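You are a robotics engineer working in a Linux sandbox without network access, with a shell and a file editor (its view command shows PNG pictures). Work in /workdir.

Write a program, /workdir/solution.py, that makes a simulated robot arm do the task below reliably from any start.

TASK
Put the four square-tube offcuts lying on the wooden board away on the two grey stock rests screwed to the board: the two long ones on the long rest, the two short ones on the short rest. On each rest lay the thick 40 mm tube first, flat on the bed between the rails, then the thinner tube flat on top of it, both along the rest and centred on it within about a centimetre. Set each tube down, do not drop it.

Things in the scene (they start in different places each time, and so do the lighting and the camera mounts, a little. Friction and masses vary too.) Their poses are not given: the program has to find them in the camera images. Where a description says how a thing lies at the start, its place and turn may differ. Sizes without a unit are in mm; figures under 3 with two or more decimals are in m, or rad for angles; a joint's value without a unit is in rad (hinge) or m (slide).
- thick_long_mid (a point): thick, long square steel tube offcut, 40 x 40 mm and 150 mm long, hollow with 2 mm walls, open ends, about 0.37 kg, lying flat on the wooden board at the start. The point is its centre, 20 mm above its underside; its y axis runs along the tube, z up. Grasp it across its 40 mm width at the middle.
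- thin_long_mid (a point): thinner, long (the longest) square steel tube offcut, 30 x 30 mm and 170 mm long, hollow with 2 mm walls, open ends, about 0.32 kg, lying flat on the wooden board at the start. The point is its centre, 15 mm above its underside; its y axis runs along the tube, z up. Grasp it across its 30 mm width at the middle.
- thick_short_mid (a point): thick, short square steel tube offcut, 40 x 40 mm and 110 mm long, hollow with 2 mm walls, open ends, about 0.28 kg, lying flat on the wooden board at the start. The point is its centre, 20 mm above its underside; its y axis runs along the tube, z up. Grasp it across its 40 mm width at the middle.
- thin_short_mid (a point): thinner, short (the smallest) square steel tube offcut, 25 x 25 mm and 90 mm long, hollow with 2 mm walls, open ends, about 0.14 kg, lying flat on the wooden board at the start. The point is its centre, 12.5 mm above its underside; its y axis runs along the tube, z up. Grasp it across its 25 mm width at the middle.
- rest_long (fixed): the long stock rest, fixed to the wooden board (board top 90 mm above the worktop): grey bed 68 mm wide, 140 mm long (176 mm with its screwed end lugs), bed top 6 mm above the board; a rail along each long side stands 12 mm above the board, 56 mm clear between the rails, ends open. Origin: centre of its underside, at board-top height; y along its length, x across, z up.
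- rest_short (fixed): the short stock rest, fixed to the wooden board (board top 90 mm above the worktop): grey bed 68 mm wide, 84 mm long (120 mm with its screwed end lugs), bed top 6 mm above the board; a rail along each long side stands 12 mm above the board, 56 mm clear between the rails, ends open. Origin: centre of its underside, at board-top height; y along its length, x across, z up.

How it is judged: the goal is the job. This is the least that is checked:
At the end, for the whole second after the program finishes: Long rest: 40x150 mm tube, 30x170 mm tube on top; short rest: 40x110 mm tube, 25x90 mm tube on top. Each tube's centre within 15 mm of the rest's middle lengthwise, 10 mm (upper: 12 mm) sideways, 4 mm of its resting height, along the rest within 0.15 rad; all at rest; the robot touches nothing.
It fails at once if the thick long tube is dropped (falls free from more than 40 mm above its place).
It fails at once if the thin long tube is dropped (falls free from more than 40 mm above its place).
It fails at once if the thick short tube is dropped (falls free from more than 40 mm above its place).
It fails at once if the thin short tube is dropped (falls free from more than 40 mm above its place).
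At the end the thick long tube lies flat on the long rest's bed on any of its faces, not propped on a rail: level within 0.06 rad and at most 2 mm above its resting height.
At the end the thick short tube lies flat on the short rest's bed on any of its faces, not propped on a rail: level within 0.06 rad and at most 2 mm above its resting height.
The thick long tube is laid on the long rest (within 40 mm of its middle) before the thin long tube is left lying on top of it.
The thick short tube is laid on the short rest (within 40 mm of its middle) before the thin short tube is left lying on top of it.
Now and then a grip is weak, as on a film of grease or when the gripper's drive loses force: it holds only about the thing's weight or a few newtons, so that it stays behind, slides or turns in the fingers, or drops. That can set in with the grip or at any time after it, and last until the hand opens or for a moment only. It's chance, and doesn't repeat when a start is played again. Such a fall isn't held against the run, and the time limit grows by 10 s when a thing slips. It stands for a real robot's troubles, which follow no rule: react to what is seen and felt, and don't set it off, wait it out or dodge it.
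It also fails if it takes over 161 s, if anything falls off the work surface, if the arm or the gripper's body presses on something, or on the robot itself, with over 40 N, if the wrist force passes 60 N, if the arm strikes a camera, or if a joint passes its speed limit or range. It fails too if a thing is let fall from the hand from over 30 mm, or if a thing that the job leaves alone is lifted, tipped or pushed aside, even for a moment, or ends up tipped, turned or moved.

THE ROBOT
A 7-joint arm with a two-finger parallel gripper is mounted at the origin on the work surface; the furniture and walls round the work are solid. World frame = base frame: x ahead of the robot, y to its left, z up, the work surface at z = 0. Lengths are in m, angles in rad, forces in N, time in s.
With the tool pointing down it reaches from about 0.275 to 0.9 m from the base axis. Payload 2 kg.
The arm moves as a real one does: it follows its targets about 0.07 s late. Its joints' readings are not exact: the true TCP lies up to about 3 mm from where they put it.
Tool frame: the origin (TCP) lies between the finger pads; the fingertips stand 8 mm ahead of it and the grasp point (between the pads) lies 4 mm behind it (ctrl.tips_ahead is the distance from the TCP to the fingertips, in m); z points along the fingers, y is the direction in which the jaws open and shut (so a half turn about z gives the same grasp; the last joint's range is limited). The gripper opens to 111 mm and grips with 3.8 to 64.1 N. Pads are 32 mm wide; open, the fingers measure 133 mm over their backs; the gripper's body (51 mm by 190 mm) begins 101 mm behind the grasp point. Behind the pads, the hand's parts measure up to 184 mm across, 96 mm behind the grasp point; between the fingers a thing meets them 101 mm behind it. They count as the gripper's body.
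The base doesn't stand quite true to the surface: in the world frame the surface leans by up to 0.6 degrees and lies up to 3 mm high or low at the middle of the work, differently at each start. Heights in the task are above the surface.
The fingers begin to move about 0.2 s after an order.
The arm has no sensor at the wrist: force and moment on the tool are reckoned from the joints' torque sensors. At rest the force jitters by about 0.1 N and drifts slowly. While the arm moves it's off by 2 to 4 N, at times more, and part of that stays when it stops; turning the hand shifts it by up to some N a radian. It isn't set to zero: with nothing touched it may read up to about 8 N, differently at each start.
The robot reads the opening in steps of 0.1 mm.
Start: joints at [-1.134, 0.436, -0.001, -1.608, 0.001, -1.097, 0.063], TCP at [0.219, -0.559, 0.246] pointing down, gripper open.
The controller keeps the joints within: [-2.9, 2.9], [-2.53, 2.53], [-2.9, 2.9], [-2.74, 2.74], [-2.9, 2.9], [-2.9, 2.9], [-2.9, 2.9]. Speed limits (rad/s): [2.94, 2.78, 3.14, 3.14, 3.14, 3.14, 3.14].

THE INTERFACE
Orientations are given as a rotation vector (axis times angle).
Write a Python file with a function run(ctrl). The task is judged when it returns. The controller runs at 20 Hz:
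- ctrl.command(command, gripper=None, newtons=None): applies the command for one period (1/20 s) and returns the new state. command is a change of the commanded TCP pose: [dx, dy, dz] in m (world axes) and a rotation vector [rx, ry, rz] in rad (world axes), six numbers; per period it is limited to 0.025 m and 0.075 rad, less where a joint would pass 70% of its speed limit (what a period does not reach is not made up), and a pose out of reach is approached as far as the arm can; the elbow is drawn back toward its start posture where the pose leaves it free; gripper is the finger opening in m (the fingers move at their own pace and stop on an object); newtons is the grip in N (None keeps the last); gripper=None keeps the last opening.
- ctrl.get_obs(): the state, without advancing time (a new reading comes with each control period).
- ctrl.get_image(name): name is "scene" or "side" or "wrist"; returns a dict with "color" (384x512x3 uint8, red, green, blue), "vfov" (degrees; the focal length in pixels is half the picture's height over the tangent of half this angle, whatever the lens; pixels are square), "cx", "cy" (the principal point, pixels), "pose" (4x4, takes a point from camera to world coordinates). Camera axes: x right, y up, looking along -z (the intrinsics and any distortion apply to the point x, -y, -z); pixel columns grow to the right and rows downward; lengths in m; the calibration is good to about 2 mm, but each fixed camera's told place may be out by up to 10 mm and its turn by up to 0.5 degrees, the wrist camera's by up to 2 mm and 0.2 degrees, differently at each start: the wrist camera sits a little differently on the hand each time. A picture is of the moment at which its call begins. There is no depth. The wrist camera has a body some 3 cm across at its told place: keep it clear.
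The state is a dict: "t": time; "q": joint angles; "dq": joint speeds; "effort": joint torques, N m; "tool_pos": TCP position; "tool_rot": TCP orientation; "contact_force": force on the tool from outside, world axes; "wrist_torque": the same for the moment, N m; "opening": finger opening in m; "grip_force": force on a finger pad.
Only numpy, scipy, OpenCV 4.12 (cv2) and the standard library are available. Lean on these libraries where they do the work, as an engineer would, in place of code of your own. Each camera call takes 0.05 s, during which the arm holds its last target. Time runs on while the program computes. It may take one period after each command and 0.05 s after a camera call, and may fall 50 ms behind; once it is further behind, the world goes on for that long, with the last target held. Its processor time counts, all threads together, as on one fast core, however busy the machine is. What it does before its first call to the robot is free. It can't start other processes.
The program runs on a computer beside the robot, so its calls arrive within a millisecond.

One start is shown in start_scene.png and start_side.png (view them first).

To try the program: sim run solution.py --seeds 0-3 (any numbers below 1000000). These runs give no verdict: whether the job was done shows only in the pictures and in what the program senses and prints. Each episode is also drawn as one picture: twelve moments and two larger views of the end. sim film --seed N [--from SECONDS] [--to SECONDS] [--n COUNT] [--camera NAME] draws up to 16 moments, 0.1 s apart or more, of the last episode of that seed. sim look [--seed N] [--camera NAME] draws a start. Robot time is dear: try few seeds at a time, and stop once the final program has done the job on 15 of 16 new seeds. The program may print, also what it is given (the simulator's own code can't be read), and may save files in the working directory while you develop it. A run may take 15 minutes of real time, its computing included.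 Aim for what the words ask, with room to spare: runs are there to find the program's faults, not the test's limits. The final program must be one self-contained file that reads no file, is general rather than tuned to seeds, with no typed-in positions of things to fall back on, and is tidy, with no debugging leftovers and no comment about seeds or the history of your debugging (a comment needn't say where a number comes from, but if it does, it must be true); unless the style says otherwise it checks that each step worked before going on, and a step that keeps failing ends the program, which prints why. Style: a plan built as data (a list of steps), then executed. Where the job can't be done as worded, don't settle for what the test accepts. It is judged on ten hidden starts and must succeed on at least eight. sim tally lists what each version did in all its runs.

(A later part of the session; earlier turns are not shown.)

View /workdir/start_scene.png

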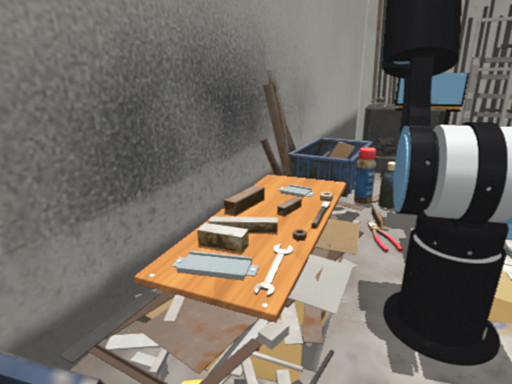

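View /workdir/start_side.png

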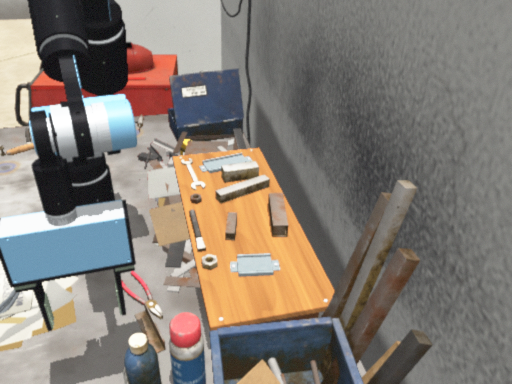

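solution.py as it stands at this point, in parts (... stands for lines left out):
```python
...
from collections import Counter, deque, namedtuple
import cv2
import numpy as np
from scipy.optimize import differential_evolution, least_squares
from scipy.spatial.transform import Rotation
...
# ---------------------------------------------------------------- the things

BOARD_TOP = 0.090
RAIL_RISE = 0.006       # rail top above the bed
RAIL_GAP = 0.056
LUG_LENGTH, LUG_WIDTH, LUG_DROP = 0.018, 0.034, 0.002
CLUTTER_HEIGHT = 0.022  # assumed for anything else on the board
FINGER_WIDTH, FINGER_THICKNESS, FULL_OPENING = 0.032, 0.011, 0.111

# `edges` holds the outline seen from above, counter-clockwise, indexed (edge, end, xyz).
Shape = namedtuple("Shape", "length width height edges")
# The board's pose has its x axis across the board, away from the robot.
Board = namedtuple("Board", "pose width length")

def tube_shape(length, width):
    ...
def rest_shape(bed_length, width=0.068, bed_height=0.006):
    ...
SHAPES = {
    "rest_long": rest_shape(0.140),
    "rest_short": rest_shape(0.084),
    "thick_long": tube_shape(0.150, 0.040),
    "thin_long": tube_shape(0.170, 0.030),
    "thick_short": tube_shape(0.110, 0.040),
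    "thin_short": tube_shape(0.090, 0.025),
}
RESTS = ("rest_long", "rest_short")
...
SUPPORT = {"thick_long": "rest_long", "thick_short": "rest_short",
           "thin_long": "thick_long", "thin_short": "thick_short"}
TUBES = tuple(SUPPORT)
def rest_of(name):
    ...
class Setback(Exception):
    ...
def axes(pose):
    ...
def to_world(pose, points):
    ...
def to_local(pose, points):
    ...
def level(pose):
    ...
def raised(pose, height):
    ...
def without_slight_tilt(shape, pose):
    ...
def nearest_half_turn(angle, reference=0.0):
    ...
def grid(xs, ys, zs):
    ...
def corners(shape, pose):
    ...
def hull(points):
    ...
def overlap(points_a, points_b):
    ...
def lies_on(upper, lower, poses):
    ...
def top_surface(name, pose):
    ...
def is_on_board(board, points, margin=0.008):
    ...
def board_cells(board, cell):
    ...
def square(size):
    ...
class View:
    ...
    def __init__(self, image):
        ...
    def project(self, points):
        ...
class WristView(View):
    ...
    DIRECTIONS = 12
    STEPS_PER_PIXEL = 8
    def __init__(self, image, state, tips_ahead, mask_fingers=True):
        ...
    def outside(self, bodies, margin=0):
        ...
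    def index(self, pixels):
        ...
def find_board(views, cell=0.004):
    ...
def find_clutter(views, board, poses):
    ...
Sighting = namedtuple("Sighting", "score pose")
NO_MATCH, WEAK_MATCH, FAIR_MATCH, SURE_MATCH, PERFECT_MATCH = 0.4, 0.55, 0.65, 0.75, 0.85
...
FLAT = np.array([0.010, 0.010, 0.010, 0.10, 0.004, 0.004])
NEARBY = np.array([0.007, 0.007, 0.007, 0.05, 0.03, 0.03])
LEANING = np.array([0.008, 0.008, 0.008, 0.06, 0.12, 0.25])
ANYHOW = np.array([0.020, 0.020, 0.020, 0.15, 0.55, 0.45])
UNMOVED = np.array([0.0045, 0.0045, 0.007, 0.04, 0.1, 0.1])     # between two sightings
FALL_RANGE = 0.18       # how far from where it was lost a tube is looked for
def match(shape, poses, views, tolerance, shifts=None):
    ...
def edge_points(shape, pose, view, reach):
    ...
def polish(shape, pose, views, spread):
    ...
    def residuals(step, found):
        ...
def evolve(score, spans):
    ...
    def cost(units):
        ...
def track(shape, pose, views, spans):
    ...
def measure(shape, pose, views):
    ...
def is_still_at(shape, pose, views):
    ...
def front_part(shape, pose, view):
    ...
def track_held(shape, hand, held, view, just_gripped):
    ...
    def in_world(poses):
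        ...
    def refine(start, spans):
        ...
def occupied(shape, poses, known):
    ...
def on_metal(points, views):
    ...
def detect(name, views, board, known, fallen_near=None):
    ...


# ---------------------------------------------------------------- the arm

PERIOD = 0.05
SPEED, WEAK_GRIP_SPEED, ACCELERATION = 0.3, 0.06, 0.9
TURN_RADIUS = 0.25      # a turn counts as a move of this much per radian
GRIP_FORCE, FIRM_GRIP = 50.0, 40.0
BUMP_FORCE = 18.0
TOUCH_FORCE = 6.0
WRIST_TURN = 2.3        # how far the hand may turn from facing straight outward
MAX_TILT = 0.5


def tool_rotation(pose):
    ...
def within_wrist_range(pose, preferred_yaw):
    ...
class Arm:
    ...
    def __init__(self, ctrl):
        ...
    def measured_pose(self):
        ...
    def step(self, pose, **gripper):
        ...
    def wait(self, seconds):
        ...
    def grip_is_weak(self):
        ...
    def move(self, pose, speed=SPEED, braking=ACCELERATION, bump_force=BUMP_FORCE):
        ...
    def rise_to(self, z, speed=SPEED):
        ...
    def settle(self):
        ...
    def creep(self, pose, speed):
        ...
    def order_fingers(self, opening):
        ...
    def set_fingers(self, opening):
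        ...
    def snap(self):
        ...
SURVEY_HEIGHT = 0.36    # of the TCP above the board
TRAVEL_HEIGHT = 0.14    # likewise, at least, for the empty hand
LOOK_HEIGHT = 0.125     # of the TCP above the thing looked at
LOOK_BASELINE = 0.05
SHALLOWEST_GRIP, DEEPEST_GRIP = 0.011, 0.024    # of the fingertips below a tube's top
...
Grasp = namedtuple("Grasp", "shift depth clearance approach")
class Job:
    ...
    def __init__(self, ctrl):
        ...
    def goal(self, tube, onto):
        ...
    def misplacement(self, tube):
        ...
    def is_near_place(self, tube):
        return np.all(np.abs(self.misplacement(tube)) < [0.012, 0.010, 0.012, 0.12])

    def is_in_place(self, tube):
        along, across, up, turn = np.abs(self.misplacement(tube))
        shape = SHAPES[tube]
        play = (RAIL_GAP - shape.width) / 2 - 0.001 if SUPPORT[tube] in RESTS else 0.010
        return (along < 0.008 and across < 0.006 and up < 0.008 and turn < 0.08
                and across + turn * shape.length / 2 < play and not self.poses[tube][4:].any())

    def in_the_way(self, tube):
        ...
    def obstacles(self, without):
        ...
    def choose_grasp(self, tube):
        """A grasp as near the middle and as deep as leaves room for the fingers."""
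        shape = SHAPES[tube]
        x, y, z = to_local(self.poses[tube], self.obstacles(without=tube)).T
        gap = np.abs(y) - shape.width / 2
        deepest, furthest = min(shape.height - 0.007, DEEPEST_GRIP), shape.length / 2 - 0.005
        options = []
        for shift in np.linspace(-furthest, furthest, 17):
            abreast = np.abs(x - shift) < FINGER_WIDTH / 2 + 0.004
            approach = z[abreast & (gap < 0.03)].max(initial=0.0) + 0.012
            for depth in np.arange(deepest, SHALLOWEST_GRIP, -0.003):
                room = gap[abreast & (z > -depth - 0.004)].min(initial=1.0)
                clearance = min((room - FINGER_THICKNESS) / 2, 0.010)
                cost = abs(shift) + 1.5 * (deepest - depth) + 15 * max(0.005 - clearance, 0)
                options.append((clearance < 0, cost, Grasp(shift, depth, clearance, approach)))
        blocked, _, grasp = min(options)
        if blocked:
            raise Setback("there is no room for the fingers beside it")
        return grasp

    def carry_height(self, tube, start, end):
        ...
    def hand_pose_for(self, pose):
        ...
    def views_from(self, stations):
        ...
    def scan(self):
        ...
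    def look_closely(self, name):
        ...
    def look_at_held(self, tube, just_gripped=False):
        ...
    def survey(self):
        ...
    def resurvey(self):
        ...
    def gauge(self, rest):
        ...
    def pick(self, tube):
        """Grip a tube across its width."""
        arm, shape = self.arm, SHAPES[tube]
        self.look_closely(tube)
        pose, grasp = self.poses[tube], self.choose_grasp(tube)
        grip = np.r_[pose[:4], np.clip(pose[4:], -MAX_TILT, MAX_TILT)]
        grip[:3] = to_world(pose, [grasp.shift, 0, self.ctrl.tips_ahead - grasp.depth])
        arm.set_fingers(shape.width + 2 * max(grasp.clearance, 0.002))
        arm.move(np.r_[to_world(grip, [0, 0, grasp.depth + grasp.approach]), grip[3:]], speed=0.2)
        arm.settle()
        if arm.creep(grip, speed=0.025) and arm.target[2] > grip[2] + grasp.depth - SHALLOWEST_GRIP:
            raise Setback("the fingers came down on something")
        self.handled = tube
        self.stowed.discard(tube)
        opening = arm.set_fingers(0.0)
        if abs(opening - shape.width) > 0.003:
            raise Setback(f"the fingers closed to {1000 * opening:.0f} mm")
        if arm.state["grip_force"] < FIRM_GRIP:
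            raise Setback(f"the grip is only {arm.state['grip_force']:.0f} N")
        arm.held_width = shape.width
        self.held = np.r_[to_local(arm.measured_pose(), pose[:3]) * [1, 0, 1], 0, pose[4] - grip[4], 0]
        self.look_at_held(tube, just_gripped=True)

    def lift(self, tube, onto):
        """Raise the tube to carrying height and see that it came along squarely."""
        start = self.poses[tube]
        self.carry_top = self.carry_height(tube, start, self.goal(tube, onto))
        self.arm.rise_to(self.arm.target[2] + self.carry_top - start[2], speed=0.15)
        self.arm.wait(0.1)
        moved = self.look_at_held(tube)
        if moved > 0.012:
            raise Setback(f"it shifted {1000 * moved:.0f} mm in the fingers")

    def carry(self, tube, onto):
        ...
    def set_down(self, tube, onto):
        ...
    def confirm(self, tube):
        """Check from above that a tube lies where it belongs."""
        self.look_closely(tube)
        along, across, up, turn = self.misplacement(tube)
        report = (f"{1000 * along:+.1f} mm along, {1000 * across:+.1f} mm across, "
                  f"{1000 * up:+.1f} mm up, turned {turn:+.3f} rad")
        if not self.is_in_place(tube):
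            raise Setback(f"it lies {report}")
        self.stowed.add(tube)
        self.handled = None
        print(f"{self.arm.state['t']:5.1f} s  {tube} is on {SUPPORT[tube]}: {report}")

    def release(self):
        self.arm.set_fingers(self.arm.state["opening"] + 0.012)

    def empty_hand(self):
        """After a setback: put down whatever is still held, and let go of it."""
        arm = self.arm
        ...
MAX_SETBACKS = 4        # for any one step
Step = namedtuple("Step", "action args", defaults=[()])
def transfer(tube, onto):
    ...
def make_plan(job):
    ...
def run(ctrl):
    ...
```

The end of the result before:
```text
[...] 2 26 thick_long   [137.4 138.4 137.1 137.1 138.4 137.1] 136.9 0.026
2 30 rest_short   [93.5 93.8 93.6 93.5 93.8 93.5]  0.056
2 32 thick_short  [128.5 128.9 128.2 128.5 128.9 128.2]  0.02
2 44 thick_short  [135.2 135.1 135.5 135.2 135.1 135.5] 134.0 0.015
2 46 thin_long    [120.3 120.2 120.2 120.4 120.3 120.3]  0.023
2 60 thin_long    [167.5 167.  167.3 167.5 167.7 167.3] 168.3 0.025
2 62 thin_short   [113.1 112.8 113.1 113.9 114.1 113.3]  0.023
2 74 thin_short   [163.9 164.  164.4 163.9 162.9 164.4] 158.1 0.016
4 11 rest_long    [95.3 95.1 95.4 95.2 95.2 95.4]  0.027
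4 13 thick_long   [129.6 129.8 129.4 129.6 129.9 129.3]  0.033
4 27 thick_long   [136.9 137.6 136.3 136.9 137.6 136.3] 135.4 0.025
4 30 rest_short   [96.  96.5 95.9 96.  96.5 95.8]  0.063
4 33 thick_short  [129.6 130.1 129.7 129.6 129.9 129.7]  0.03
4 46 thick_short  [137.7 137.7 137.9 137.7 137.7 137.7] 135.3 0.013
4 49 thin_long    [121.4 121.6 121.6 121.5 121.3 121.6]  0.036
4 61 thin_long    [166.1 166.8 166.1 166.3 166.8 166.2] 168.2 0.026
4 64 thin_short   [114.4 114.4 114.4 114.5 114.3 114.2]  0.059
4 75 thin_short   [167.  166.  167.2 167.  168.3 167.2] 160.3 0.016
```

```bash
cd /workdir; python3 - <<'E'
s=open('solution.py').read()
def rep(a,b):
    global s
    assert s.count(a)==1,a
    s=s.replace(a,b)
rep("FINGER_WIDTH, FINGER_THICKNESS, FULL_OPENING = 0.032, 0.011, 0.111","FINGER_WIDTH, FINGER_THICKNESS, FINGERTIP_THICKNESS, FULL_OPENING = 0.032, 0.011, 0.009, 0.111")
rep("(room - FINGER_THICKNESS) / 2","(room - FINGERTIP_THICKNESS) / 2")
rep("cost = abs(shift) + 1.5 * (deepest - depth) + 15 * max(0.005 - clearance, 0)","cost = 25 * shift ** 2 + 1.5 * (deepest - depth) + 8 * max(0.006 - clearance, 0)")
rep("GRIP_FORCE, FIRM_GRIP = 50.0, 40.0","GRIP_FORCE, FIRM_GRIP = 60.0, 48.0")
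rep("and up < 0.008","and up < 0.012")
rep("[0.012, 0.010, 0.012, 0.12]","[0.012, 0.010, 0.015, 0.12]")
rep('''        self.stowed.add(tube)
''','''        self.poses[tube] = raised(self.poses[tube], -up)    # what it lies on fixes its height
        self.stowed.add(tube)
''')
rep('''        report = (f"{1000 * along:+.1f} mm along, {1000 * across:+.1f} mm across, "
                  f"{1000 * up:+.1f} mm up, turned {turn:+.3f} rad")
''','''        report = (f"{1000 * along:+.1f} mm along, {1000 * across:+.1f} mm across, "
                  f"{1000 * up:+.0f} mm up, turned {turn:+.3f} rad")
''')
rep('''        self.arm.wait(0.1)
        moved =''','''        self.arm.wait(0.1)
        self.check_grip()
        moved =''')
rep('''        if arm.state["grip_force"] < FIRM_GRIP:
            raise Setback(f"the grip is only {arm.state['grip_force']:.0f} N")
        arm.held_width = shape.width
''','''        self.check_grip()
        arm.held_width = shape.width
''')
rep('''    def release(self):''','''    def check_grip(self):
        force = self.arm.state["grip_force"]
        if force < FIRM_GRIP:
            raise Setback(f"the grip is only {force:.0f} N")

    def release(self):''')
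open('solution.py','w').write(s)
E
cat -n solution.py | sed -n '135,480p'
```

```bash
cd /workdir; cat -n solution.py | sed -n '480,1000p'
```

```text
   135	    if name in RESTS:
   136	        x, y, _ = np.abs(top).T
   137	        top[y > RAIL_GAP / 2 - 0.003, 2] = RAIL_RISE
   138	        top = top[(x < shape.length / 2 - LUG_LENGTH) | (y < LUG_WIDTH / 2)]
   139	    return to_world(pose, top)
   140	
   141	
   142	def is_on_board(board, points, margin=0.008):
   143	    x, y, _ = np.abs(to_local(board.pose, points)).T
   144	    return (x < board.width / 2 - margin) & (y < board.length / 2 - margin)
   145	
   146	
   147	def board_cells(board, cell):
   148	    cells = to_world(board.pose, grid(np.arange(-board.width / 2, board.width / 2, cell),
   149	                                      np.arange(-board.length / 2, board.length / 2, cell), [0]))
   150	    return cells[is_on_board(board, cells)]
   151	
   152	
   153	# ---------------------------------------------------------------- pictures
   154	
   155	def square(size):
   156	    return np.ones((size, size), np.uint8)
   157	
   158	
   159	class View:
   160	    """A picture with its pinhole calibration and a mask of where it shows wood."""
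   161	
   162	    def __init__(self, image):
   163	        smooth = cv2.GaussianBlur(image["color"].astype(np.float32), (0, 0), 0.6)
   164	        self.rows, self.cols = smooth.shape[:2]
   165	        self.focal = self.rows / 2 / np.tan(np.radians(image["vfov"]) / 2)
   166	        self.centre = np.array([image["cx"], image["cy"]])
   167	        pose = np.asarray(image["pose"])
   168	        self.position, self.axes = pose[:3, 3], pose[:3, :3] * [1, -1, -1]
   169	        # The wood is more orange than the metal, in light and shadow alike; glare pales it.
   170	        red, green, blue = cv2.split(smooth)
   171	        self.orange = (red - blue) / (red + 12)
   172	        self.brightness = np.sqrt(smooth.mean(2) / 255)
   173	        woodlike = (self.orange > 0.45) & (green > 0.35 * red) & (green < 0.9 * red)
   174	        typical = np.median(self.orange[woodlike]) if woodlike.any() else 1.0
   175	        self.wood = (self.orange > np.where(red > 235, 0.35, 0.82 * typical)) & (green > 0.35 * red)
   176	        self.dark = red < 0.7 * np.percentile(red[woodlike], 80) if woodlike.any() else ~self.wood
   177	
   178	    def project(self, points):
   179	        p = (points - self.position) @ self.axes
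   180	        return self.centre + self.focal * p[..., :2] / np.maximum(p[..., 2:], 0.01)
   181	
   182	
   183	class WristView(View):
   184	    """A wrist picture, with its edges indexed by direction and the hand masked out."""
   185	
   186	    DIRECTIONS = 12
   187	    STEPS_PER_PIXEL = 8
   188	
   189	    def __init__(self, image, state, tips_ahead, mask_fingers=True):
   190	        super().__init__(image)
   191	        tool, gap = Rotation.from_rotvec(state["tool_rot"]), state["opening"] / 2
   192	        hand = [grid([-0.026, 0.026], [-0.095, 0.095], [-0.135, -0.104])]
   193	        if mask_fingers:
   194	            hand += [grid(np.array([-1, 1]) * (FINGER_WIDTH / 2 + 0.002),
   195	                          side * np.array([gap - 0.002, gap + FINGER_THICKNESS + 0.004]),
   196	                          [-0.105, tips_ahead + 0.002]) for side in (-1, 1)]
   197	        self.clear = self.outside([tool.apply(part) + state["tool_pos"] for part in hand])
   198	
   199	        # A tube's rusty faces can be as orange as the wood, but they are mottled or dark.
   200	        variance = cv2.blur(self.orange ** 2, (5, 5)) - cv2.blur(self.orange, (5, 5)) ** 2
   201	        rough = cv2.medianBlur(((variance > 0.014 ** 2) | ~self.wood).astype(np.uint8), 9)
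   202	        self.wood &= cv2.erode(rough, square(5)) == 0
   203	        self.metal = np.select([~self.wood, self.dark], [1.0, 0.85]).astype(np.float32)
   204	
   205	        # Steps in brightness with wood on both sides are mostly shadows and grain.
   206	        weight = cv2.dilate(self.metal, square(3)) ** 6
   207	        self.gradient = [np.dstack([cv2.Sobel(channel, cv2.CV_32F, *order, scale=1 / 8) * weight
   208	                                    for channel in (self.orange, 1.5 * self.brightness)])
   209	                         for order in ((1, 0), (0, 1))]
   210	        dx, dy = ((4000 * g).astype(np.int16)[..., [0, 1, 1]].copy() for g in self.gradient)
   211	        rows, cols = np.nonzero(cv2.Canny(dx, dy, 60, 110, L2gradient=True))
   212	        gx, gy = (g[rows, cols] for g in self.gradient)
   213	        tangent = 0.5 * np.arctan2(2 * (gx * gy).sum(1), (gx * gx - gy * gy).sum(1)) + np.pi / 2
   214	        self.distance = np.empty((self.DIRECTIONS, self.rows, self.cols), np.uint8)
   215	        for k in range(self.DIRECTIONS):
   216	            along = np.abs(nearest_half_turn(tangent - k * np.pi / self.DIRECTIONS)) < 0.3
   217	            blank = np.ones((self.rows, self.cols), np.uint8)
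   218	            blank[rows[along], cols[along]] = 0
   219	            distance = cv2.distanceTransform(blank, cv2.DIST_L2, 3) * self.STEPS_PER_PIXEL
   220	            self.distance[k] = np.minimum(distance, 255)
   221	
   222	    def outside(self, bodies, margin=0):
   223	        """Mask of the pixels clear of the border and of convex bodies, given by corners."""
   224	        mask = np.pad(np.ones((self.rows - 4, self.cols - 4), np.uint8), 2)
   225	        for body in bodies:
   226	            cv2.fillConvexPoly(mask, hull(self.project(body)).round().astype(np.int32), 0)
   227	        return cv2.erode(mask, square(2 * margin + 1)) > 0
   228	
   229	    def index(self, pixels):
   230	        """Flat pixel indices; what is outside the picture lands on its masked border."""
   231	        col = np.clip(pixels[..., 0] + 0.5, 0, self.cols - 1).astype(np.int32)
   232	        row = np.clip(pixels[..., 1] + 0.5, 0, self.rows - 1).astype(np.int32)
   233	        return row * self.cols + col
   234	
   235	
   236	def find_board(views, cell=0.004):
   237	    """The rectangle round the largest patch of wood that the views show between them."""
   238	    span = np.arange(-1.0, 1.0, cell)
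   239	    x, y = np.meshgrid(span, span)
   240	    plane = np.dstack([x, y, np.full_like(x, BOARD_TOP)])
   241	    wood = np.max([cv2.remap(view.wood.astype(np.uint8), view.project(plane).astype(np.float32),
   242	                             None, cv2.INTER_NEAREST) for view in views], axis=0)
   243	    wood = cv2.morphologyEx(wood, cv2.MORPH_OPEN, square(3))
   244	    outlines = cv2.findContours(wood, cv2.RETR_EXTERNAL, cv2.CHAIN_APPROX_SIMPLE)[0]
   245	    largest = max(outlines, key=cv2.contourArea, default=None)
   246	    if largest is None or cv2.contourArea(largest) * cell ** 2 < 0.05:
   247	        raise Setback("the board is not to be seen")
   248	    centre, size, degrees = cv2.minAreaRect(largest)
   249	    x, y = span[0] + cell * np.array(centre)
   250	    across = np.radians(degrees) + (np.pi / 2 if size[0] > size[1] else 0.0)
   251	    yaw = nearest_half_turn(across, np.arctan2(y, x))
   252	    return Board(np.array([x, y, BOARD_TOP, yaw, 0, 0]), cell * min(size), cell * max(size))
   253	
   254	
   255	def find_clutter(views, board, poses):
   256	    """Points on top of whatever else lies on the board."""
   257	    cells = board_cells(board, 0.003)
   258	    things = [corners(SHAPES[name], pose) for name, pose in poses.items()]
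   259	    seen, bare = np.zeros(len(cells), bool), np.zeros(len(cells), bool)
   260	    for view in views:
   261	        at = view.index(view.project(cells))
   262	        visible = (view.clear & view.outside(things, margin=4)).ravel()[at]
   263	        seen |= visible
   264	        bare |= visible & view.wood.ravel()[at]
   265	    return cells[seen & ~bare] + [0, 0, CLUTTER_HEIGHT]
   266	
   267	
   268	# ---------------------------------------------------------------- fitting outlines
   269	
   270	Sighting = namedtuple("Sighting", "score pose")
   271	NO_MATCH, WEAK_MATCH, FAIR_MATCH, SURE_MATCH, PERFECT_MATCH = 0.4, 0.55, 0.65, 0.75, 0.85
   272	# How far to search, in each value of a pose.
   273	FLAT = np.array([0.010, 0.010, 0.010, 0.10, 0.004, 0.004])
   274	NEARBY = np.array([0.007, 0.007, 0.007, 0.05, 0.03, 0.03])
   275	LEANING = np.array([0.008, 0.008, 0.008, 0.06, 0.12, 0.25])
   276	ANYHOW = np.array([0.020, 0.020, 0.020, 0.15, 0.55, 0.45])
   277	UNMOVED = np.array([0.0045, 0.0045, 0.007, 0.04, 0.1, 0.1])     # between two sightings
   278	FALL_RANGE = 0.18       # how far from where it was lost a tube is looked for
   279	
   280	
   281	def match(shape, poses, views, tolerance, shifts=None):
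   282	    """How well each pose explains the pictures, from 0 to 1.
   283	
   284	    Every edge of the outline should lie within `tolerance` pixels of a picture edge
   285	    of the same direction, and no wood should show inside it.
   286	    """
   287	    poses, count = np.atleast_2d(poses), len(shape.edges)
   288	    inner = grid(np.linspace(-0.4, 0.4, 5), [-0.2, 0.2], [0]) * shape[:3]
   289	    points = to_world(poses, np.concatenate([shape.edges.reshape(-1, 3), inner]))
   290	    fractions = np.linspace(0.1, 0.9, 6)[:, None]
   291	    credit = np.exp(-0.5 * (np.arange(256) / WristView.STEPS_PER_PIXEL / tolerance) ** 2)
   292	    # What no picture shows counts as a middling match.
   293	    support, seen = np.full((len(poses), count), 0.5), np.ones((len(poses), count))
   294	    metal, inside = np.full(len(poses), 0.25), np.ones(len(poses))
   295	    for view, shift in zip(views, np.zeros(len(views)) if shifts is None else shifts):
   296	        pixels = view.project(points) + shift
   297	        start, end = pixels[:, 0:2 * count:2], pixels[:, 1:2 * count:2]
   298	        run = end - start
   299	        direction = np.rint(np.arctan2(run[..., 1], run[..., 0]) * view.DIRECTIONS / np.pi)
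   300	        layer = (direction.astype(int) % view.DIRECTIONS)[..., None] * view.clear.size
   301	        at = view.index(start[:, :, None] + fractions * run[:, :, None])
   302	        visible = view.clear.ravel()[at]
   303	        support += (credit[view.distance.ravel()[layer + at]] * visible).sum(2)
   304	        seen += visible.sum(2)
   305	        at = view.index(pixels[:, 2 * count:])
   306	        visible = view.clear.ravel()[at]
   307	        metal += (visible * view.metal.ravel()[at]).sum(1)
   308	        inside += visible.sum(1)
   309	    weight = np.sqrt(np.linalg.norm(shape.edges[:, 1] - shape.edges[:, 0], axis=1))
   310	    return np.exp(np.log(0.1 + 0.9 * support / seen) @ weight / weight.sum()) * metal / inside
   311	
   312	
   313	def edge_points(shape, pose, view, reach):
   314	    """Points on the visible edges, the picture's edge beside each, and that edge's normal."""
   315	    eye = to_local(pose, view.position)
   316	    bottoms = [np.c_[edge[:, :2], [-shape.height] * 2] for edge in shape.edges
   317	               if np.cross(edge[1] - edge[0], [0, 0, 1]) @ (eye - edge[0]) > 0]
   318	    local, tangent = [], []
   319	    for start, end in [*shape.edges, *bottoms]:
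   320	        length = np.linalg.norm(end - start)
   321	        fractions = np.linspace(0.003, length - 0.003, max(int(length / 0.005), 5)) / length
   322	        local.append(start + fractions[:, None] * (end - start))
   323	        run = np.diff(view.project(to_world(pose, [start, end])), axis=0)
   324	        tangent.append(np.repeat(run / np.linalg.norm(run), len(fractions), 0))
   325	    local, normal = np.concatenate(local), np.concatenate(tangent)[:, ::-1] * [1, -1]
   326	    offsets = np.arange(-reach, reach + 0.01, 0.25)
   327	    line = view.project(to_world(pose, local))[:, None] + offsets[:, None] * normal[:, None]
   328	    gx, gy = (cv2.remap(g, line.astype(np.float32), None, cv2.INTER_CUBIC) for g in view.gradient)
   329	    strength = np.linalg.norm(gx * normal[:, :1, None] + gy * normal[:, 1:, None], axis=2)
   330	    middle, peak = strength[:, 1:-1], np.zeros_like(strength)
   331	    peak[:, 1:-1] = middle * (middle >= strength[:, :-2]) * (middle > strength[:, 2:])
   332	    best = np.arange(len(local)), np.argmax(np.sqrt(peak) * np.exp(-(offsets / reach) ** 2), axis=1)
   333	    good = (peak[best] > 0.015) & view.clear.ravel()[view.index(line)].all(1)
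   334	    return local[good], line[best][good], normal[good]
   335	
   336	
   337	def polish(shape, pose, views, spread):
   338	    """Sub-pixel fit of the outline; `spread` is the prior doubt in each value of the pose.
   339	
   340	    Each picture may also shift by a pixel or so, as the joint readings are not exact.
   341	    """
   342	    prior, step = pose, np.zeros(6 + 2 * len(views))
   343	
   344	    def residuals(step, found):
   345	        trial, shifts = prior + step[:6] * spread, step[6:].reshape(-1, 2)
   346	        turn = axes(trial).T
   347	        return np.concatenate([step] + [
   348	            ((view.project(local @ turn + trial[:3]) + shift - pixel) * normal).sum(1)
   349	            for view, shift, (local, pixel, normal) in zip(views, shifts, found)])
   350	
   351	    for reach in (3.5, 2.5, 2.5):
   352	        found = [edge_points(shape, pose, view, reach) for view in views]
   353	        step = least_squares(residuals, step, args=(found,), loss="soft_l1", f_scale=0.7, max_nfev=8).x
   354	        pose = prior + step[:6] * spread
   355	    return Sighting(match(shape, pose, views, 1.5, step[6:].reshape(-1, 2))[0], pose)
   356	
   357	
   358	def evolve(score, spans):
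   359	    """The offsets within +-`spans` that maximise a vectorised score; small ones win ties."""
   360	    def cost(units):
   361	        return 0.005 * (units ** 2).sum(0) - score(units.T * spans)
   362	
   363	    return spans * differential_evolution(
   364	        cost, [(-1, 1)] * len(spans), x0=np.zeros(len(spans)), popsize=10, maxiter=35, tol=0.003,
   365	        recombination=0.9, mutation=(0.4, 0.9), polish=False, vectorized=True,
   366	        updating="deferred", rng=0).x
   367	
   368	
   369	def track(shape, pose, views, spans):
   370	    """The best fit within +-`spans` of `pose`."""
   371	    offsets = evolve(lambda offsets: match(shape, pose + offsets, views, 2.5), spans)
   372	    return polish(shape, pose + offsets, views, spans / 2)
   373	
   374	
   375	def measure(shape, pose, views):
   376	    """The best fit near `pose`: flat, unless it is plainly tilted."""
   377	    flat, tilted = track(shape, level(pose), views, FLAT), track(shape, pose, views, LEANING)
   378	    plainly = without_slight_tilt(shape, tilted.pose)[4:].any() and tilted.score > flat.score + 0.02
   379	    return tilted if plainly else Sighting(flat.score, level(flat.pose))
   380	
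   381	
   382	def is_still_at(shape, pose, views):
   383	    found = track(shape, pose, views, NEARBY)
   384	    return found.score > SURE_MATCH and np.all(np.abs(found.pose - pose) < UNMOVED)
   385	
   386	
   387	def front_part(shape, pose, view):
   388	    """What shows of a gripped tube: its front, on the camera's side only as far as the finger."""
   389	    x, y, finger = shape.length / 2, shape.width / 2, FINGER_WIDTH / 2 + 0.002
   390	    left, right = (finger, -0.015) if to_local(pose, view.position)[1] > 0 else (-0.015, finger)
   391	    return shape._replace(edges=np.array([[[right, -y, 0], [x, -y, 0]], [[x, -y, 0], [x, y, 0]],
   392	                                          [[x, y, 0], [left, y, 0]]]))
   393	
   394	
   395	def track_held(shape, hand, held, view, just_gripped):
   396	    """Where a gripped tube sits in the hand, given the pose `held` in which it last sat.
   397	
   398	    Just after gripping, only the camera's own offset is in doubt.  Later the tube may have
   399	    slid or turned in the plane of the pads, which is believed if it fits clearly better.
   400	    """
   401	    def in_world(poses):
   402	        return np.concatenate([to_world(hand, poses[..., :3]), hand[3:] + poses[..., 3:]], -1)
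   403	
   404	    def refine(start, spans):
   405	        pose = start + evolve(lambda offsets: match(front, in_world(start + offsets), [view], 2.0),
   406	                              np.array(spans))
   407	        return Sighting(match(front, in_world(pose), [view], 1.5)[0], pose)
   408	
   409	    front = front_part(shape, in_world(held), view)
   410	    if just_gripped:
   411	        return refine(held, [0.0015, 0.004, 0.002, 0.006, 0.01, 0])
   412	    unmoved = refine(held, [0.0005, 0.0002, 0.0005, 0, 0, 0])
   413	    slips = grid(np.arange(-0.03, 0.03, 0.0015), np.arange(0, -0.028, -0.002), np.arange(-0.9, 0.91, 0.05))
   414	    trials = np.tile(held, (len(slips), 1))
   415	    trials[:, [0, 2, 4]] += slips
   416	    moved = refine(trials[np.argmax(match(front, in_world(trials), [view], 2.0))],
   417	                   [0.002, 0, 0.003, 0, 0.05, 0])
   418	    return moved if moved.score > unmoved.score + 0.08 else unmoved
   419	
   420	
   421	def occupied(shape, poses, known):
   422	    """For each pose, whether a body there would run through a known thing."""
   423	    spine = to_world(np.atleast_2d(poses), grid(np.linspace(-0.4, 0.4, 5), [0], [-0.5]) * shape[:3])
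   424	    clash = np.zeros(len(spine), bool)
   425	    for name, pose in known.items():
   426	        other, (x, y, z) = SHAPES[name], to_local(pose, spine).T
   427	        clash |= ((np.abs(x) < other.length / 2) & (np.abs(y) < other.width / 2)
   428	                  & (z < 0.006) & (z > -other.height - 0.010)).any(0)
   429	    return clash
   430	
   431	
   432	def on_metal(points, views):
   433	    """For each point, whether no picture plainly shows wood there."""
   434	    return ~np.any([((view.metal == 0) & view.clear).ravel()[view.index(view.project(points))]
   435	                    for view in views], axis=0)
   436	
   437	
   438	def detect(name, views, board, known, fallen_near=None):
   439	    """Find a thing: lying flat anywhere on the board, or lying anyhow near a point."""
   440	    shape, cells = SHAPES[name], board_cells(board, 0.006)
   441	    lifts, spans, tries = [0], FLAT, 4
   442	    if fallen_near is not None:
   443	        cells = cells[np.linalg.norm((cells - fallen_near)[:, :2], axis=1) < FALL_RANGE]
   444	        lifts, spans, tries = [0.003, 0.022, 0.044], ANYHOW, 12
   445	    tops = np.concatenate([cells + [0, 0, lift + shape.height] for lift in lifts])
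   446	    tops = tops[on_metal(tops, views)]
   447	    poses = np.concatenate([np.c_[tops, np.tile([yaw, 0, 0], (len(tops), 1))]
   448	                            for yaw in np.arange(0, np.pi, 0.1)])
   449	    inner = to_world(poses, grid([-0.3, 0.3], [-0.15, 0.15], [0]) * shape[:3])
   450	    poses = poses[(on_metal(inner, views).sum(1) >= 3) & ~occupied(shape, poses, known)]
   451	    scores, best = match(shape, poses, views, 5.0), Sighting(0.0, None)
   452	    for _ in range(min(tries, len(poses))):
   453	        start = poses[np.argmax(scores)]
   454	        scores[(np.linalg.norm(poses[:, :3] - start[:3], axis=1) < 0.018)
   455	               & (np.abs(nearest_half_turn(poses[:, 3] - start[3])) < 0.25)] = 0
   456	        found = track(shape, start, views, spans)
   457	        if (found.score > best.score and is_on_board(board, found.pose[:3])
   458	                and corners(shape, found.pose)[:, 2].min() > BOARD_TOP - 0.015
   459	                and not occupied(shape, found.pose, known)[0]):
   460	            best = found
   461	        if best.score > PERFECT_MATCH:
   462	            break
   463	    if best.score < FAIR_MATCH:
   464	        raise Setback(f"{name} was not found on the board (best match {best.score:.2f})")
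   465	    return without_slight_tilt(shape, best.pose)
   466	
   467	
   468	# ---------------------------------------------------------------- the arm
   469	
   470	PERIOD = 0.05
   471	SPEED, WEAK_GRIP_SPEED, ACCELERATION = 0.3, 0.06, 0.9
   472	TURN_RADIUS = 0.25      # a turn counts as a move of this much per radian
   473	GRIP_FORCE, FIRM_GRIP = 60.0, 48.0
   474	BUMP_FORCE = 18.0
   475	TOUCH_FORCE = 6.0
   476	WRIST_TURN = 2.3        # how far the hand may turn from facing straight outward
   477	MAX_TILT = 0.5
   478	
   479	
   480	def tool_rotation(pose):
```

```text
   480	def tool_rotation(pose):
   481	    """The tool orientation that points down with its x axis along that of `pose`."""
   482	    return Rotation.from_euler("ZYX", pose[3:]) * Rotation.from_euler("x", np.pi)
   483	
   484	
   485	def within_wrist_range(pose, preferred_yaw):
   486	    """The same pose, turned end for end if that suits the preferred yaw or the wrist."""
   487	    outward = np.arctan2(pose[1], pose[0])
   488	    yaw = nearest_half_turn(pose[3], preferred_yaw)
   489	    if abs(yaw - outward) > WRIST_TURN:
   490	        yaw = nearest_half_turn(yaw, outward)
   491	    return np.r_[pose[:3], yaw, np.sign(np.cos(yaw - pose[3])) * pose[4:]]
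   492	
   493	
   494	class Arm:
   495	    """Smooth, force-guarded moves.  `target` is the commanded pose of the TCP."""
   496	
   497	    def __init__(self, ctrl):
   498	        self.ctrl = ctrl
   499	        self.state = ctrl.get_obs()
   500	        self.target = self.measured_pose()
   501	        self.held_width = None
   502	        self.forces = deque(maxlen=8)
   503	
   504	    def measured_pose(self):
   505	        upright = Rotation.from_rotvec(self.state["tool_rot"]) * Rotation.from_euler("x", np.pi)
   506	        return np.r_[self.state["tool_pos"], upright.as_euler("ZYX")]
   507	
   508	    def step(self, pose, **gripper):
   509	        """Command `pose` for one period, and notice if a held tube has gone."""
   510	        turn = (tool_rotation(pose) * tool_rotation(self.target).inv()).as_rotvec()
   511	        self.state = self.ctrl.command(np.r_[pose[:3] - self.target[:3], turn], **gripper)
   512	        self.target = np.array(pose)
   513	        self.forces.append(np.asarray(self.state["contact_force"]))
   514	        if self.held_width and self.state["opening"] < self.held_width - 0.006:
   515	            self.held_width = None
   516	            raise Setback("the tube slipped out of the fingers")
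   517	
   518	    def wait(self, seconds):
   519	        for _ in range(round(seconds / PERIOD)):
   520	            self.step(self.target)
   521	
   522	    def grip_is_weak(self):
   523	        return bool(self.held_width) and self.state["grip_force"] < FIRM_GRIP
   524	
   525	    def move(self, pose, speed=SPEED, braking=ACCELERATION, bump_force=BUMP_FORCE):
   526	        """Move in a straight line; back off and raise a Setback on bumping into something.
   527	
   528	        While the grip feels weak the pace drops, so that a tube that falls is not thrown.
   529	        """
   530	        start, change = self.target, pose - self.target
   531	        length = max(np.linalg.norm(change[:3]), TURN_RADIUS * np.linalg.norm(change[3:]))
   532	        done, pace, gain, half_loss = [0.0], 0.0, ACCELERATION * PERIOD, braking * PERIOD / 2
   533	        self.forces.clear()
   534	        while done[-1] < length:
   535	            stopping = np.sqrt(2 * braking * (length - done[-1]) + half_loss ** 2) - half_loss
   536	            limit = min(speed, WEAK_GRIP_SPEED) if self.grip_is_weak() else speed
   537	            pace = min(np.clip(limit, pace - 2 * gain, pace + gain), max(stopping, 0.005))
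   538	            done.append(min(done[-1] + pace * PERIOD, length))
   539	            self.step(start + change * done[-1] / length)
   540	            if np.linalg.norm(self.forces[-1] - self.forces[0]) > bump_force:
   541	                for back in done[-2:-7:-1]:
   542	                    self.step(start + change * back / length)
   543	                raise Setback("the hand bumped into something")
   544	
   545	    def rise_to(self, z, speed=SPEED):
   546	        """Move straight up; this may relieve a contact, which is no bump."""
   547	        if z > self.target[2]:
   548	            self.move(raised(self.target, z - self.target[2]), speed, bump_force=np.inf)
   549	
   550	    def settle(self):
   551	        """Come to rest, then make up what the arm fell short of its target."""
   552	        goal = self.target
   553	        for _ in range(3):
   554	            self.wait(0.35)
   555	            actual = self.measured_pose()
   556	            actual[3] = nearest_half_turn(actual[3], goal[3])
   557	            if np.linalg.norm((goal - actual)[:3]) < 0.003 and np.abs(goal - actual)[3:].max() < 0.02:
   558	                return
   559	            self.target = actual
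   560	            self.move(goal)
   561	        raise Setback("the arm cannot reach there")
   562	
   563	    def creep(self, pose, speed):
   564	        """Go slowly down to `pose`, but stop on a touch; returns whether there was one."""
   565	        count = int(np.linalg.norm((pose - self.target)[:3]) / (speed * PERIOD)) + 1
   566	        path, pushes = np.linspace(self.target, pose, count + 1), [self.state["contact_force"][2]]
   567	        for k in range(1, len(path)):
   568	            self.step(path[k])
   569	            pushes.append(self.state["contact_force"][2])
   570	            if pushes[-1] - np.median(pushes) > TOUCH_FORCE:
   571	                # The target runs ahead of the arm; take that lead back to ease the pressure.
   572	                self.step(path[max(k - 2, 0)])
   573	                return True
   574	        return False
   575	
   576	    def order_fingers(self, opening):
   577	        self.held_width = None
   578	        self.step(self.target, gripper=min(opening, FULL_OPENING), newtons=GRIP_FORCE)
   579	
   580	    def set_fingers(self, opening):
   581	        """Move the fingers and wait for them to stop; returns the opening they reached."""
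   582	        self.order_fingers(opening)
   583	        self.wait(0.25)
   584	        for _ in range(30):
   585	            before = self.state["opening"]
   586	            self.wait(0.1)
   587	            if abs(self.state["opening"] - before) < 0.0005:
   588	                break
   589	        return self.state["opening"]
   590	
   591	    def snap(self):
   592	        """Take a wrist picture; returns what a WristView is made from."""
   593	        return self.ctrl.get_image("wrist"), self.state, self.ctrl.tips_ahead
   594	
   595	
   596	# ---------------------------------------------------------------- the steps
   597	
   598	SURVEY_HEIGHT = 0.36    # of the TCP above the board
   599	TRAVEL_HEIGHT = 0.14    # likewise, at least, for the empty hand
   600	LOOK_HEIGHT = 0.125     # of the TCP above the thing looked at
   601	LOOK_BASELINE = 0.05
   602	SHALLOWEST_GRIP, DEEPEST_GRIP = 0.011, 0.024    # of the fingertips below a tube's top
   603	
   604	# Along the tube from its middle; fingertips below its top; gap at each pad;
   605	# height above its top from which the fingers must come down slowly.
   606	Grasp = namedtuple("Grasp", "shift depth clearance approach")
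   607	
   608	
   609	class Job:
   610	    """What is known about the board, and the actions that a plan is made of."""
   611	
   612	    def __init__(self, ctrl):
   613	        self.ctrl, self.arm = ctrl, Arm(ctrl)
   614	        self.board = None
   615	        self.clutter = None
   616	        self.poses = {}         # latest pose of each tube and rest
   617	        self.homes = {}         # where each tube lay at first
   618	        self.gauged = set()     # rests measured from close by
   619	        self.stowed = set()     # tubes seen from close by to lie where they belong
   620	        self.handled = None     # the tube gripped last, until it is stowed
   621	        self.held = None        # its pose relative to the hand
   622	        self.carry_top = None   # the height at which its top face travels
   623	
   624	    # ---- reasoning about what was seen
   625	
   626	    def goal(self, tube, onto):
   627	        """Where a tube is to lie: centred on its rest, or where it first lay on the board."""
   628	        if onto == "board":
   629	            return self.homes[tube]
   630	        rest, shape = self.poses[rest_of(tube)], SHAPES[tube]
   631	        return raised(rest, shape.height + (0 if onto in RESTS else SHAPES[onto].height))
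   632	
   633	    def misplacement(self, tube):
   634	        """A tube's offset (along, across, up) and turn from where it belongs."""
   635	        goal, pose = self.goal(tube, SUPPORT[tube]), self.poses[tube]
   636	        return np.r_[to_local(goal, pose[:3]), nearest_half_turn(pose[3] - goal[3])]
   637	
   638	    def is_near_place(self, tube):
   639	        return np.all(np.abs(self.misplacement(tube)) < [0.012, 0.010, 0.015, 0.12])
   640	
   641	    def is_in_place(self, tube):
   642	        along, across, up, turn = np.abs(self.misplacement(tube))
   643	        shape = SHAPES[tube]
   644	        play = (RAIL_GAP - shape.width) / 2 - 0.001 if SUPPORT[tube] in RESTS else 0.010
   645	        return (along < 0.008 and across < 0.006 and up < 0.012 and turn < 0.08
   646	                and across + turn * shape.length / 2 < play and not self.poses[tube][4:].any())
   647	
   648	    def in_the_way(self, tube):
   649	        """The other tubes that lie on this one or on its place."""
   650	        place = corners(SHAPES[tube], self.goal(tube, SUPPORT[tube]))
   651	        return [other for other in reversed(TUBES) if other not in (tube, SUPPORT[tube])
   652	                and (lies_on(other, tube, self.poses)
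   653	                     or overlap(corners(SHAPES[other], self.poses[other]), place))]
   654	
   655	    def obstacles(self, without):
   656	        """Points on top of everything on the board but one tube."""
   657	        return np.concatenate([self.clutter] + [top_surface(name, pose)
   658	                                                for name, pose in self.poses.items() if name != without])
   659	
   660	    def choose_grasp(self, tube):
   661	        """A grasp as near the middle and as deep as leaves room for the fingers."""
   662	        shape = SHAPES[tube]
   663	        x, y, z = to_local(self.poses[tube], self.obstacles(without=tube)).T
   664	        gap = np.abs(y) - shape.width / 2
   665	        deepest, furthest = min(shape.height - 0.007, DEEPEST_GRIP), shape.length / 2 - 0.005
   666	        options = []
   667	        for shift in np.linspace(-furthest, furthest, 17):
   668	            abreast = np.abs(x - shift) < FINGER_WIDTH / 2 + 0.004
   669	            approach = z[abreast & (gap < 0.03)].max(initial=0.0) + 0.012
   670	            for depth in np.arange(deepest, SHALLOWEST_GRIP, -0.003):
   671	                room = gap[abreast & (z > -depth - 0.004)].min(initial=1.0)
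   672	                clearance = min((room - FINGERTIP_THICKNESS) / 2, 0.010)
   673	                cost = 25 * shift ** 2 + 1.5 * (deepest - depth) + 8 * max(0.006 - clearance, 0)
   674	                options.append((clearance < 0, cost, Grasp(shift, depth, clearance, approach)))
   675	        blocked, _, grasp = min(options)
   676	        if blocked:
   677	            raise Setback("there is no room for the fingers beside it")
   678	        return grasp
   679	
   680	    def carry_height(self, tube, start, end):
   681	        """The height for the held tube's top that clears everything between two poses,
   682	        even if the tube slides right down to the fingertips."""
   683	        shape, points = SHAPES[tube], self.obstacles(without=tube)
   684	        highest = max(start[2], end[2]) - shape.height
   685	        for pose in np.linspace(start, end, 40):
   686	            x, y, _ = np.abs(to_local(level(pose), points)).T
   687	            beneath = (x < shape.length / 2 + 0.015) & (y < shape.width / 2 + 0.025)
   688	            highest = points[beneath, 2].max(initial=highest)
   689	        slide, droop = self.held[2] + self.ctrl.tips_ahead, abs(np.sin(start[4])) * shape.length / 2
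   690	        return highest + shape.height + slide + droop + 0.003
   691	
   692	    def hand_pose_for(self, pose):
   693	        """The hand pose that brings the held tube to `pose`, as far as the hand can tilt."""
   694	        tilt = np.clip(pose[4] - self.held[4], -MAX_TILT, MAX_TILT)
   695	        hand = np.r_[0, 0, 0, pose[3], tilt if abs(tilt) > 0.04 else 0, 0]
   696	        hand[:3] = pose[:3] - to_world(hand, self.held[:3])
   697	        return hand
   698	
   699	    # ---- looking
   700	
   701	    def views_from(self, stations):
   702	        """Wrist views from each of these poses in turn, with the hand empty and open."""
   703	        arm, pictures = self.arm, []
   704	        arm.rise_to(BOARD_TOP + TRAVEL_HEIGHT)
   705	        arm.order_fingers(FULL_OPENING)
   706	        for station in stations:
   707	            arm.move(station)
   708	            arm.wait(0.2)
   709	            pictures.append(arm.snap())
   710	        return [WristView(*picture) for picture in pictures]
   711	
   712	    def scan(self):
   713	        """Views from high above, along the whole board, beginning at the nearer end."""
   714	        spots = grid([-0.025], np.linspace(-0.32, 0.32, 4) * self.board.length, [SURVEY_HEIGHT])
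   715	        if to_local(self.board.pose, self.arm.target[:3])[1] > 0:
   716	            spots = spots[::-1]
   717	        return self.views_from([np.r_[p, self.board.pose[3:]] for p in to_world(self.board.pose, spots)])
   718	
   719	    def look_closely(self, name):
   720	        """Measure a thing from two points above it, ending straight over it."""
   721	        shape = SHAPES[name]
   722	        pose = within_wrist_range(self.poses[name], self.poses[rest_of(name)][3])
   723	        over = raised(level(pose), LOOK_HEIGHT)
   724	        inward = np.copysign(LOOK_BASELINE, to_local(over, self.board.pose[:3])[1])
   725	        aside = np.r_[to_world(over, [0, inward, 0]), over[3:]]
   726	        views = self.views_from([aside, over])
   727	        found = track(shape, pose, views, FLAT) if name in RESTS else measure(shape, pose, views)
   728	        if found.score < FAIR_MATCH:
   729	            raise Setback(f"it is not where it was expected (match {found.score:.2f})")
   730	        self.poses[name] = without_slight_tilt(shape, found.pose)
   731	
   732	    def look_at_held(self, tube, just_gripped=False):
   733	        """Update where the tube sits in the hand; returns how far its ends have moved."""
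   734	        shape, before = SHAPES[tube], self.held
   735	        view = WristView(*self.arm.snap(), mask_fingers=False)
   736	        found = track_held(shape, self.arm.measured_pose(), before, view, just_gripped)
   737	        if found.score > WEAK_MATCH:
   738	            self.held = found.pose
   739	        elif found.score < NO_MATCH and not just_gripped:
   740	            raise Setback(f"it cannot be made out in the hand (match {found.score:.2f})")
   741	        return np.linalg.norm(corners(shape, self.held) - corners(shape, before), axis=1).max()
   742	
   743	    # ---- actions
   744	
   745	    def survey(self):
   746	        """Find the board, then everything on it."""
   747	        if self.board is None:
   748	            self.board = find_board([View(self.ctrl.get_image("side"))])
   749	        self.arm.rise_to(BOARD_TOP + SURVEY_HEIGHT)
   750	        views, poses = self.scan(), {}
   751	        self.board = find_board(views)
   752	        for name in SHAPES:
   753	            pose = detect(name, views, self.board, poses)
   754	            poses[name] = within_wrist_range(pose, self.board.pose[3])
   755	        self.clutter = find_clutter(views, self.board, poses)
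   756	        self.poses, self.homes = poses, dict(poses)
   757	
   758	    def resurvey(self):
   759	        """Find the tubes again; any of them may have fallen or been knocked."""
   760	        views = self.scan()
   761	        known = {tube: self.poses[tube] for tube in TUBES
   762	                 if tube != self.handled and is_still_at(SHAPES[tube], self.poses[tube], views)}
   763	        near_place = []
   764	        while missing := [tube for tube in TUBES if tube not in known]:
   765	            covers = [(tube, other) for tube in missing for other in known
   766	                      if tube != self.handled and lies_on(other, tube, self.poses)]
   767	            if covers:
   768	                # A covered tube is taken to be unmoved, but stays stowed only under its own partner.
   769	                tube, other = covers[0]
   770	                if SUPPORT[other] != tube or not self.is_near_place(other):
   771	                    self.stowed.discard(tube)
   772	            else:
   773	                tube = self.handled if self.handled in missing else missing[-1]
   774	                self.poses[tube] = detect(tube, views, self.board, known, fallen_near=self.poses[tube][:3])
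   775	                self.stowed.discard(tube)
   776	                if self.is_near_place(tube):
   777	                    near_place.append(tube)
   778	            known[tube] = self.poses[tube]
   779	        self.stowed = {tube for tube in self.stowed if SUPPORT[tube] in (*RESTS, *self.stowed)}
   780	        # From high up it cannot be told whether these need to be laid again.
   781	        for tube in near_place:
   782	            self.look_closely(tube)
   783	
   784	    def gauge(self, rest):
   785	        """Measure a rest from close by, with the hand turned as it will be for placing."""
   786	        self.look_closely(rest)
   787	        self.gauged.add(rest)
   788	
   789	    def pick(self, tube):
   790	        """Grip a tube across its width."""
   791	        arm, shape = self.arm, SHAPES[tube]
   792	        self.look_closely(tube)
   793	        pose, grasp = self.poses[tube], self.choose_grasp(tube)
   794	        grip = np.r_[pose[:4], np.clip(pose[4:], -MAX_TILT, MAX_TILT)]
   795	        grip[:3] = to_world(pose, [grasp.shift, 0, self.ctrl.tips_ahead - grasp.depth])
   796	        arm.set_fingers(shape.width + 2 * max(grasp.clearance, 0.002))
   797	        arm.move(np.r_[to_world(grip, [0, 0, grasp.depth + grasp.approach]), grip[3:]], speed=0.2)
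   798	        arm.settle()
   799	        if arm.creep(grip, speed=0.025) and arm.target[2] > grip[2] + grasp.depth - SHALLOWEST_GRIP:
   800	            raise Setback("the fingers came down on something")
   801	        self.handled = tube
   802	        self.stowed.discard(tube)
   803	        opening = arm.set_fingers(0.0)
   804	        if abs(opening - shape.width) > 0.003:
   805	            raise Setback(f"the fingers closed to {1000 * opening:.0f} mm")
   806	        self.check_grip()
   807	        arm.held_width = shape.width
   808	        self.held = np.r_[to_local(arm.measured_pose(), pose[:3]) * [1, 0, 1], 0, pose[4] - grip[4], 0]
   809	        self.look_at_held(tube, just_gripped=True)
   810	
   811	    def lift(self, tube, onto):
   812	        """Raise the tube to carrying height and see that it came along squarely."""
   813	        start = self.poses[tube]
   814	        self.carry_top = self.carry_height(tube, start, self.goal(tube, onto))
   815	        self.arm.rise_to(self.arm.target[2] + self.carry_top - start[2], speed=0.15)
   816	        self.arm.wait(0.1)
   817	        self.check_grip()
   818	        moved = self.look_at_held(tube)
   819	        if moved > 0.012:
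   820	            raise Setback(f"it shifted {1000 * moved:.0f} mm in the fingers")
   821	
   822	    def carry(self, tube, onto):
   823	        """Take the tube over its place, allowing for any shift in the fingers."""
   824	        goal = self.goal(tube, onto)
   825	        self.arm.move(self.hand_pose_for(raised(goal, self.carry_top - goal[2])), speed=0.2, braking=0.1)
   826	        self.arm.settle()
   827	        self.look_at_held(tube)
   828	
   829	    def set_down(self, tube, onto):
   830	        """Lower the tube until it touches, and let go."""
   831	        arm, goal = self.arm, self.goal(tube, onto)
   832	        final = self.hand_pose_for(goal)
   833	        arm.move(raised(final, max(arm.target[2] - final[2], 0.015)), speed=0.1)
   834	        arm.move(raised(final, min(arm.target[2] - final[2], 0.030)), speed=0.12)
   835	        arm.wait(0.15)
   836	        touched = (arm.creep(raised(final, 0.005), speed=0.02)
   837	                   or arm.creep(raised(final, -0.008), speed=0.01))
   838	        self.poses[tube], self.held = goal, None
   839	        self.release()
   840	        if not touched:
   841	            raise Setback("no touch was felt on setting it down")
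   842	
   843	    def confirm(self, tube):
   844	        """Check from above that a tube lies where it belongs."""
   845	        self.look_closely(tube)
   846	        along, across, up, turn = self.misplacement(tube)
   847	        report = (f"{1000 * along:+.1f} mm along, {1000 * across:+.1f} mm across, "
   848	                  f"{1000 * up:+.0f} mm up, turned {turn:+.3f} rad")
   849	        if not self.is_in_place(tube):
   850	            raise Setback(f"it lies {report}")
   851	        self.poses[tube] = raised(self.poses[tube], -up)    # what it lies on fixes its height
   852	        self.stowed.add(tube)
   853	        self.handled = None
   854	        print(f"{self.arm.state['t']:5.1f} s  {tube} is on {SUPPORT[tube]}: {report}")
   855	
   856	    def check_grip(self):
   857	        force = self.arm.state["grip_force"]
   858	        if force < FIRM_GRIP:
   859	            raise Setback(f"the grip is only {force:.0f} N")
   860	
   861	    def release(self):
   862	        self.arm.set_fingers(self.arm.state["opening"] + 0.012)
   863	
   864	    def empty_hand(self):
   865	        """After a setback: put down whatever is still held, and let go of it."""
   866	        arm = self.arm
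   867	        if self.held is not None:
   868	            self.poses[self.handled] = np.r_[to_world(arm.target, self.held[:3])[:2],
   869	                                             self.poses[self.handled][2], arm.target[3], 0, 0]
   870	            self.held = None
   871	        try:
   872	            if arm.held_width:
   873	                arm.wait(0.2)
   874	                arm.creep(raised(arm.target, BOARD_TOP - arm.target[2]), speed=0.018)
   875	        except Setback as setback:
   876	            print(f"{arm.state['t']:5.1f} s  {setback}")
   877	        if arm.state["grip_force"] > 0 or arm.held_width:
   878	            self.release()
   879	
   880	
   881	# ---------------------------------------------------------------- the plan
   882	
   883	MAX_SETBACKS = 4        # for any one step
   884	
   885	Step = namedtuple("Step", "action args", defaults=[()])
   886	
   887	
   888	def transfer(tube, onto):
   889	    return [Step("pick", (tube,))] + [Step(action, (tube, onto)) for action in ("lift", "carry", "set_down")]
   890	
   891	
   892	def make_plan(job):
   893	    """The steps that remain, given how the tubes lie now."""
   894	    plan, moved = [], set()
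   895	    for tube, support in SUPPORT.items():
   896	        if tube in job.stowed:
   897	            continue
   898	        for other in job.in_the_way(tube):
   899	            if other not in moved:
   900	                plan += transfer(other, "board")
   901	                moved.add(other)
   902	        if support in RESTS and support not in job.gauged:
   903	            plan.append(Step("gauge", (support,)))
   904	        if tube in moved or not job.is_in_place(tube):
   905	            plan += transfer(tube, support)
   906	            moved.add(tube)
   907	        plan.append(Step("confirm", (tube,)))
   908	    return plan
   909	
   910	
   911	def run(ctrl):
   912	    job, setbacks = Job(ctrl), Counter()
   913	    plan = deque([Step("survey")])
   914	    while plan:
   915	        step = plan.popleft()
   916	        try:
   917	            getattr(job, step.action)(*step.args)
   918	        except Setback as setback:
   919	            name = f"{step.action}({', '.join(step.args)})"
   920	            print(f"{job.arm.state['t']:5.1f} s  {name} failed: {setback}")
   921	            job.empty_hand()
   922	            setbacks[step] += 1
   923	            if setbacks[step] == MAX_SETBACKS:
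   924	                print(f"Giving up: {name} failed {MAX_SETBACKS} times, last because {setback}.")
   925	                return
   926	            plan = deque([Step("resurvey" if job.poses else "survey")])
   927	        else:
   928	            if step.action in ("survey", "resurvey"):
   929	                plan = deque(make_plan(job))
   930	    print(f"{job.arm.state['t']:5.1f} s  all four tubes are stowed")
```

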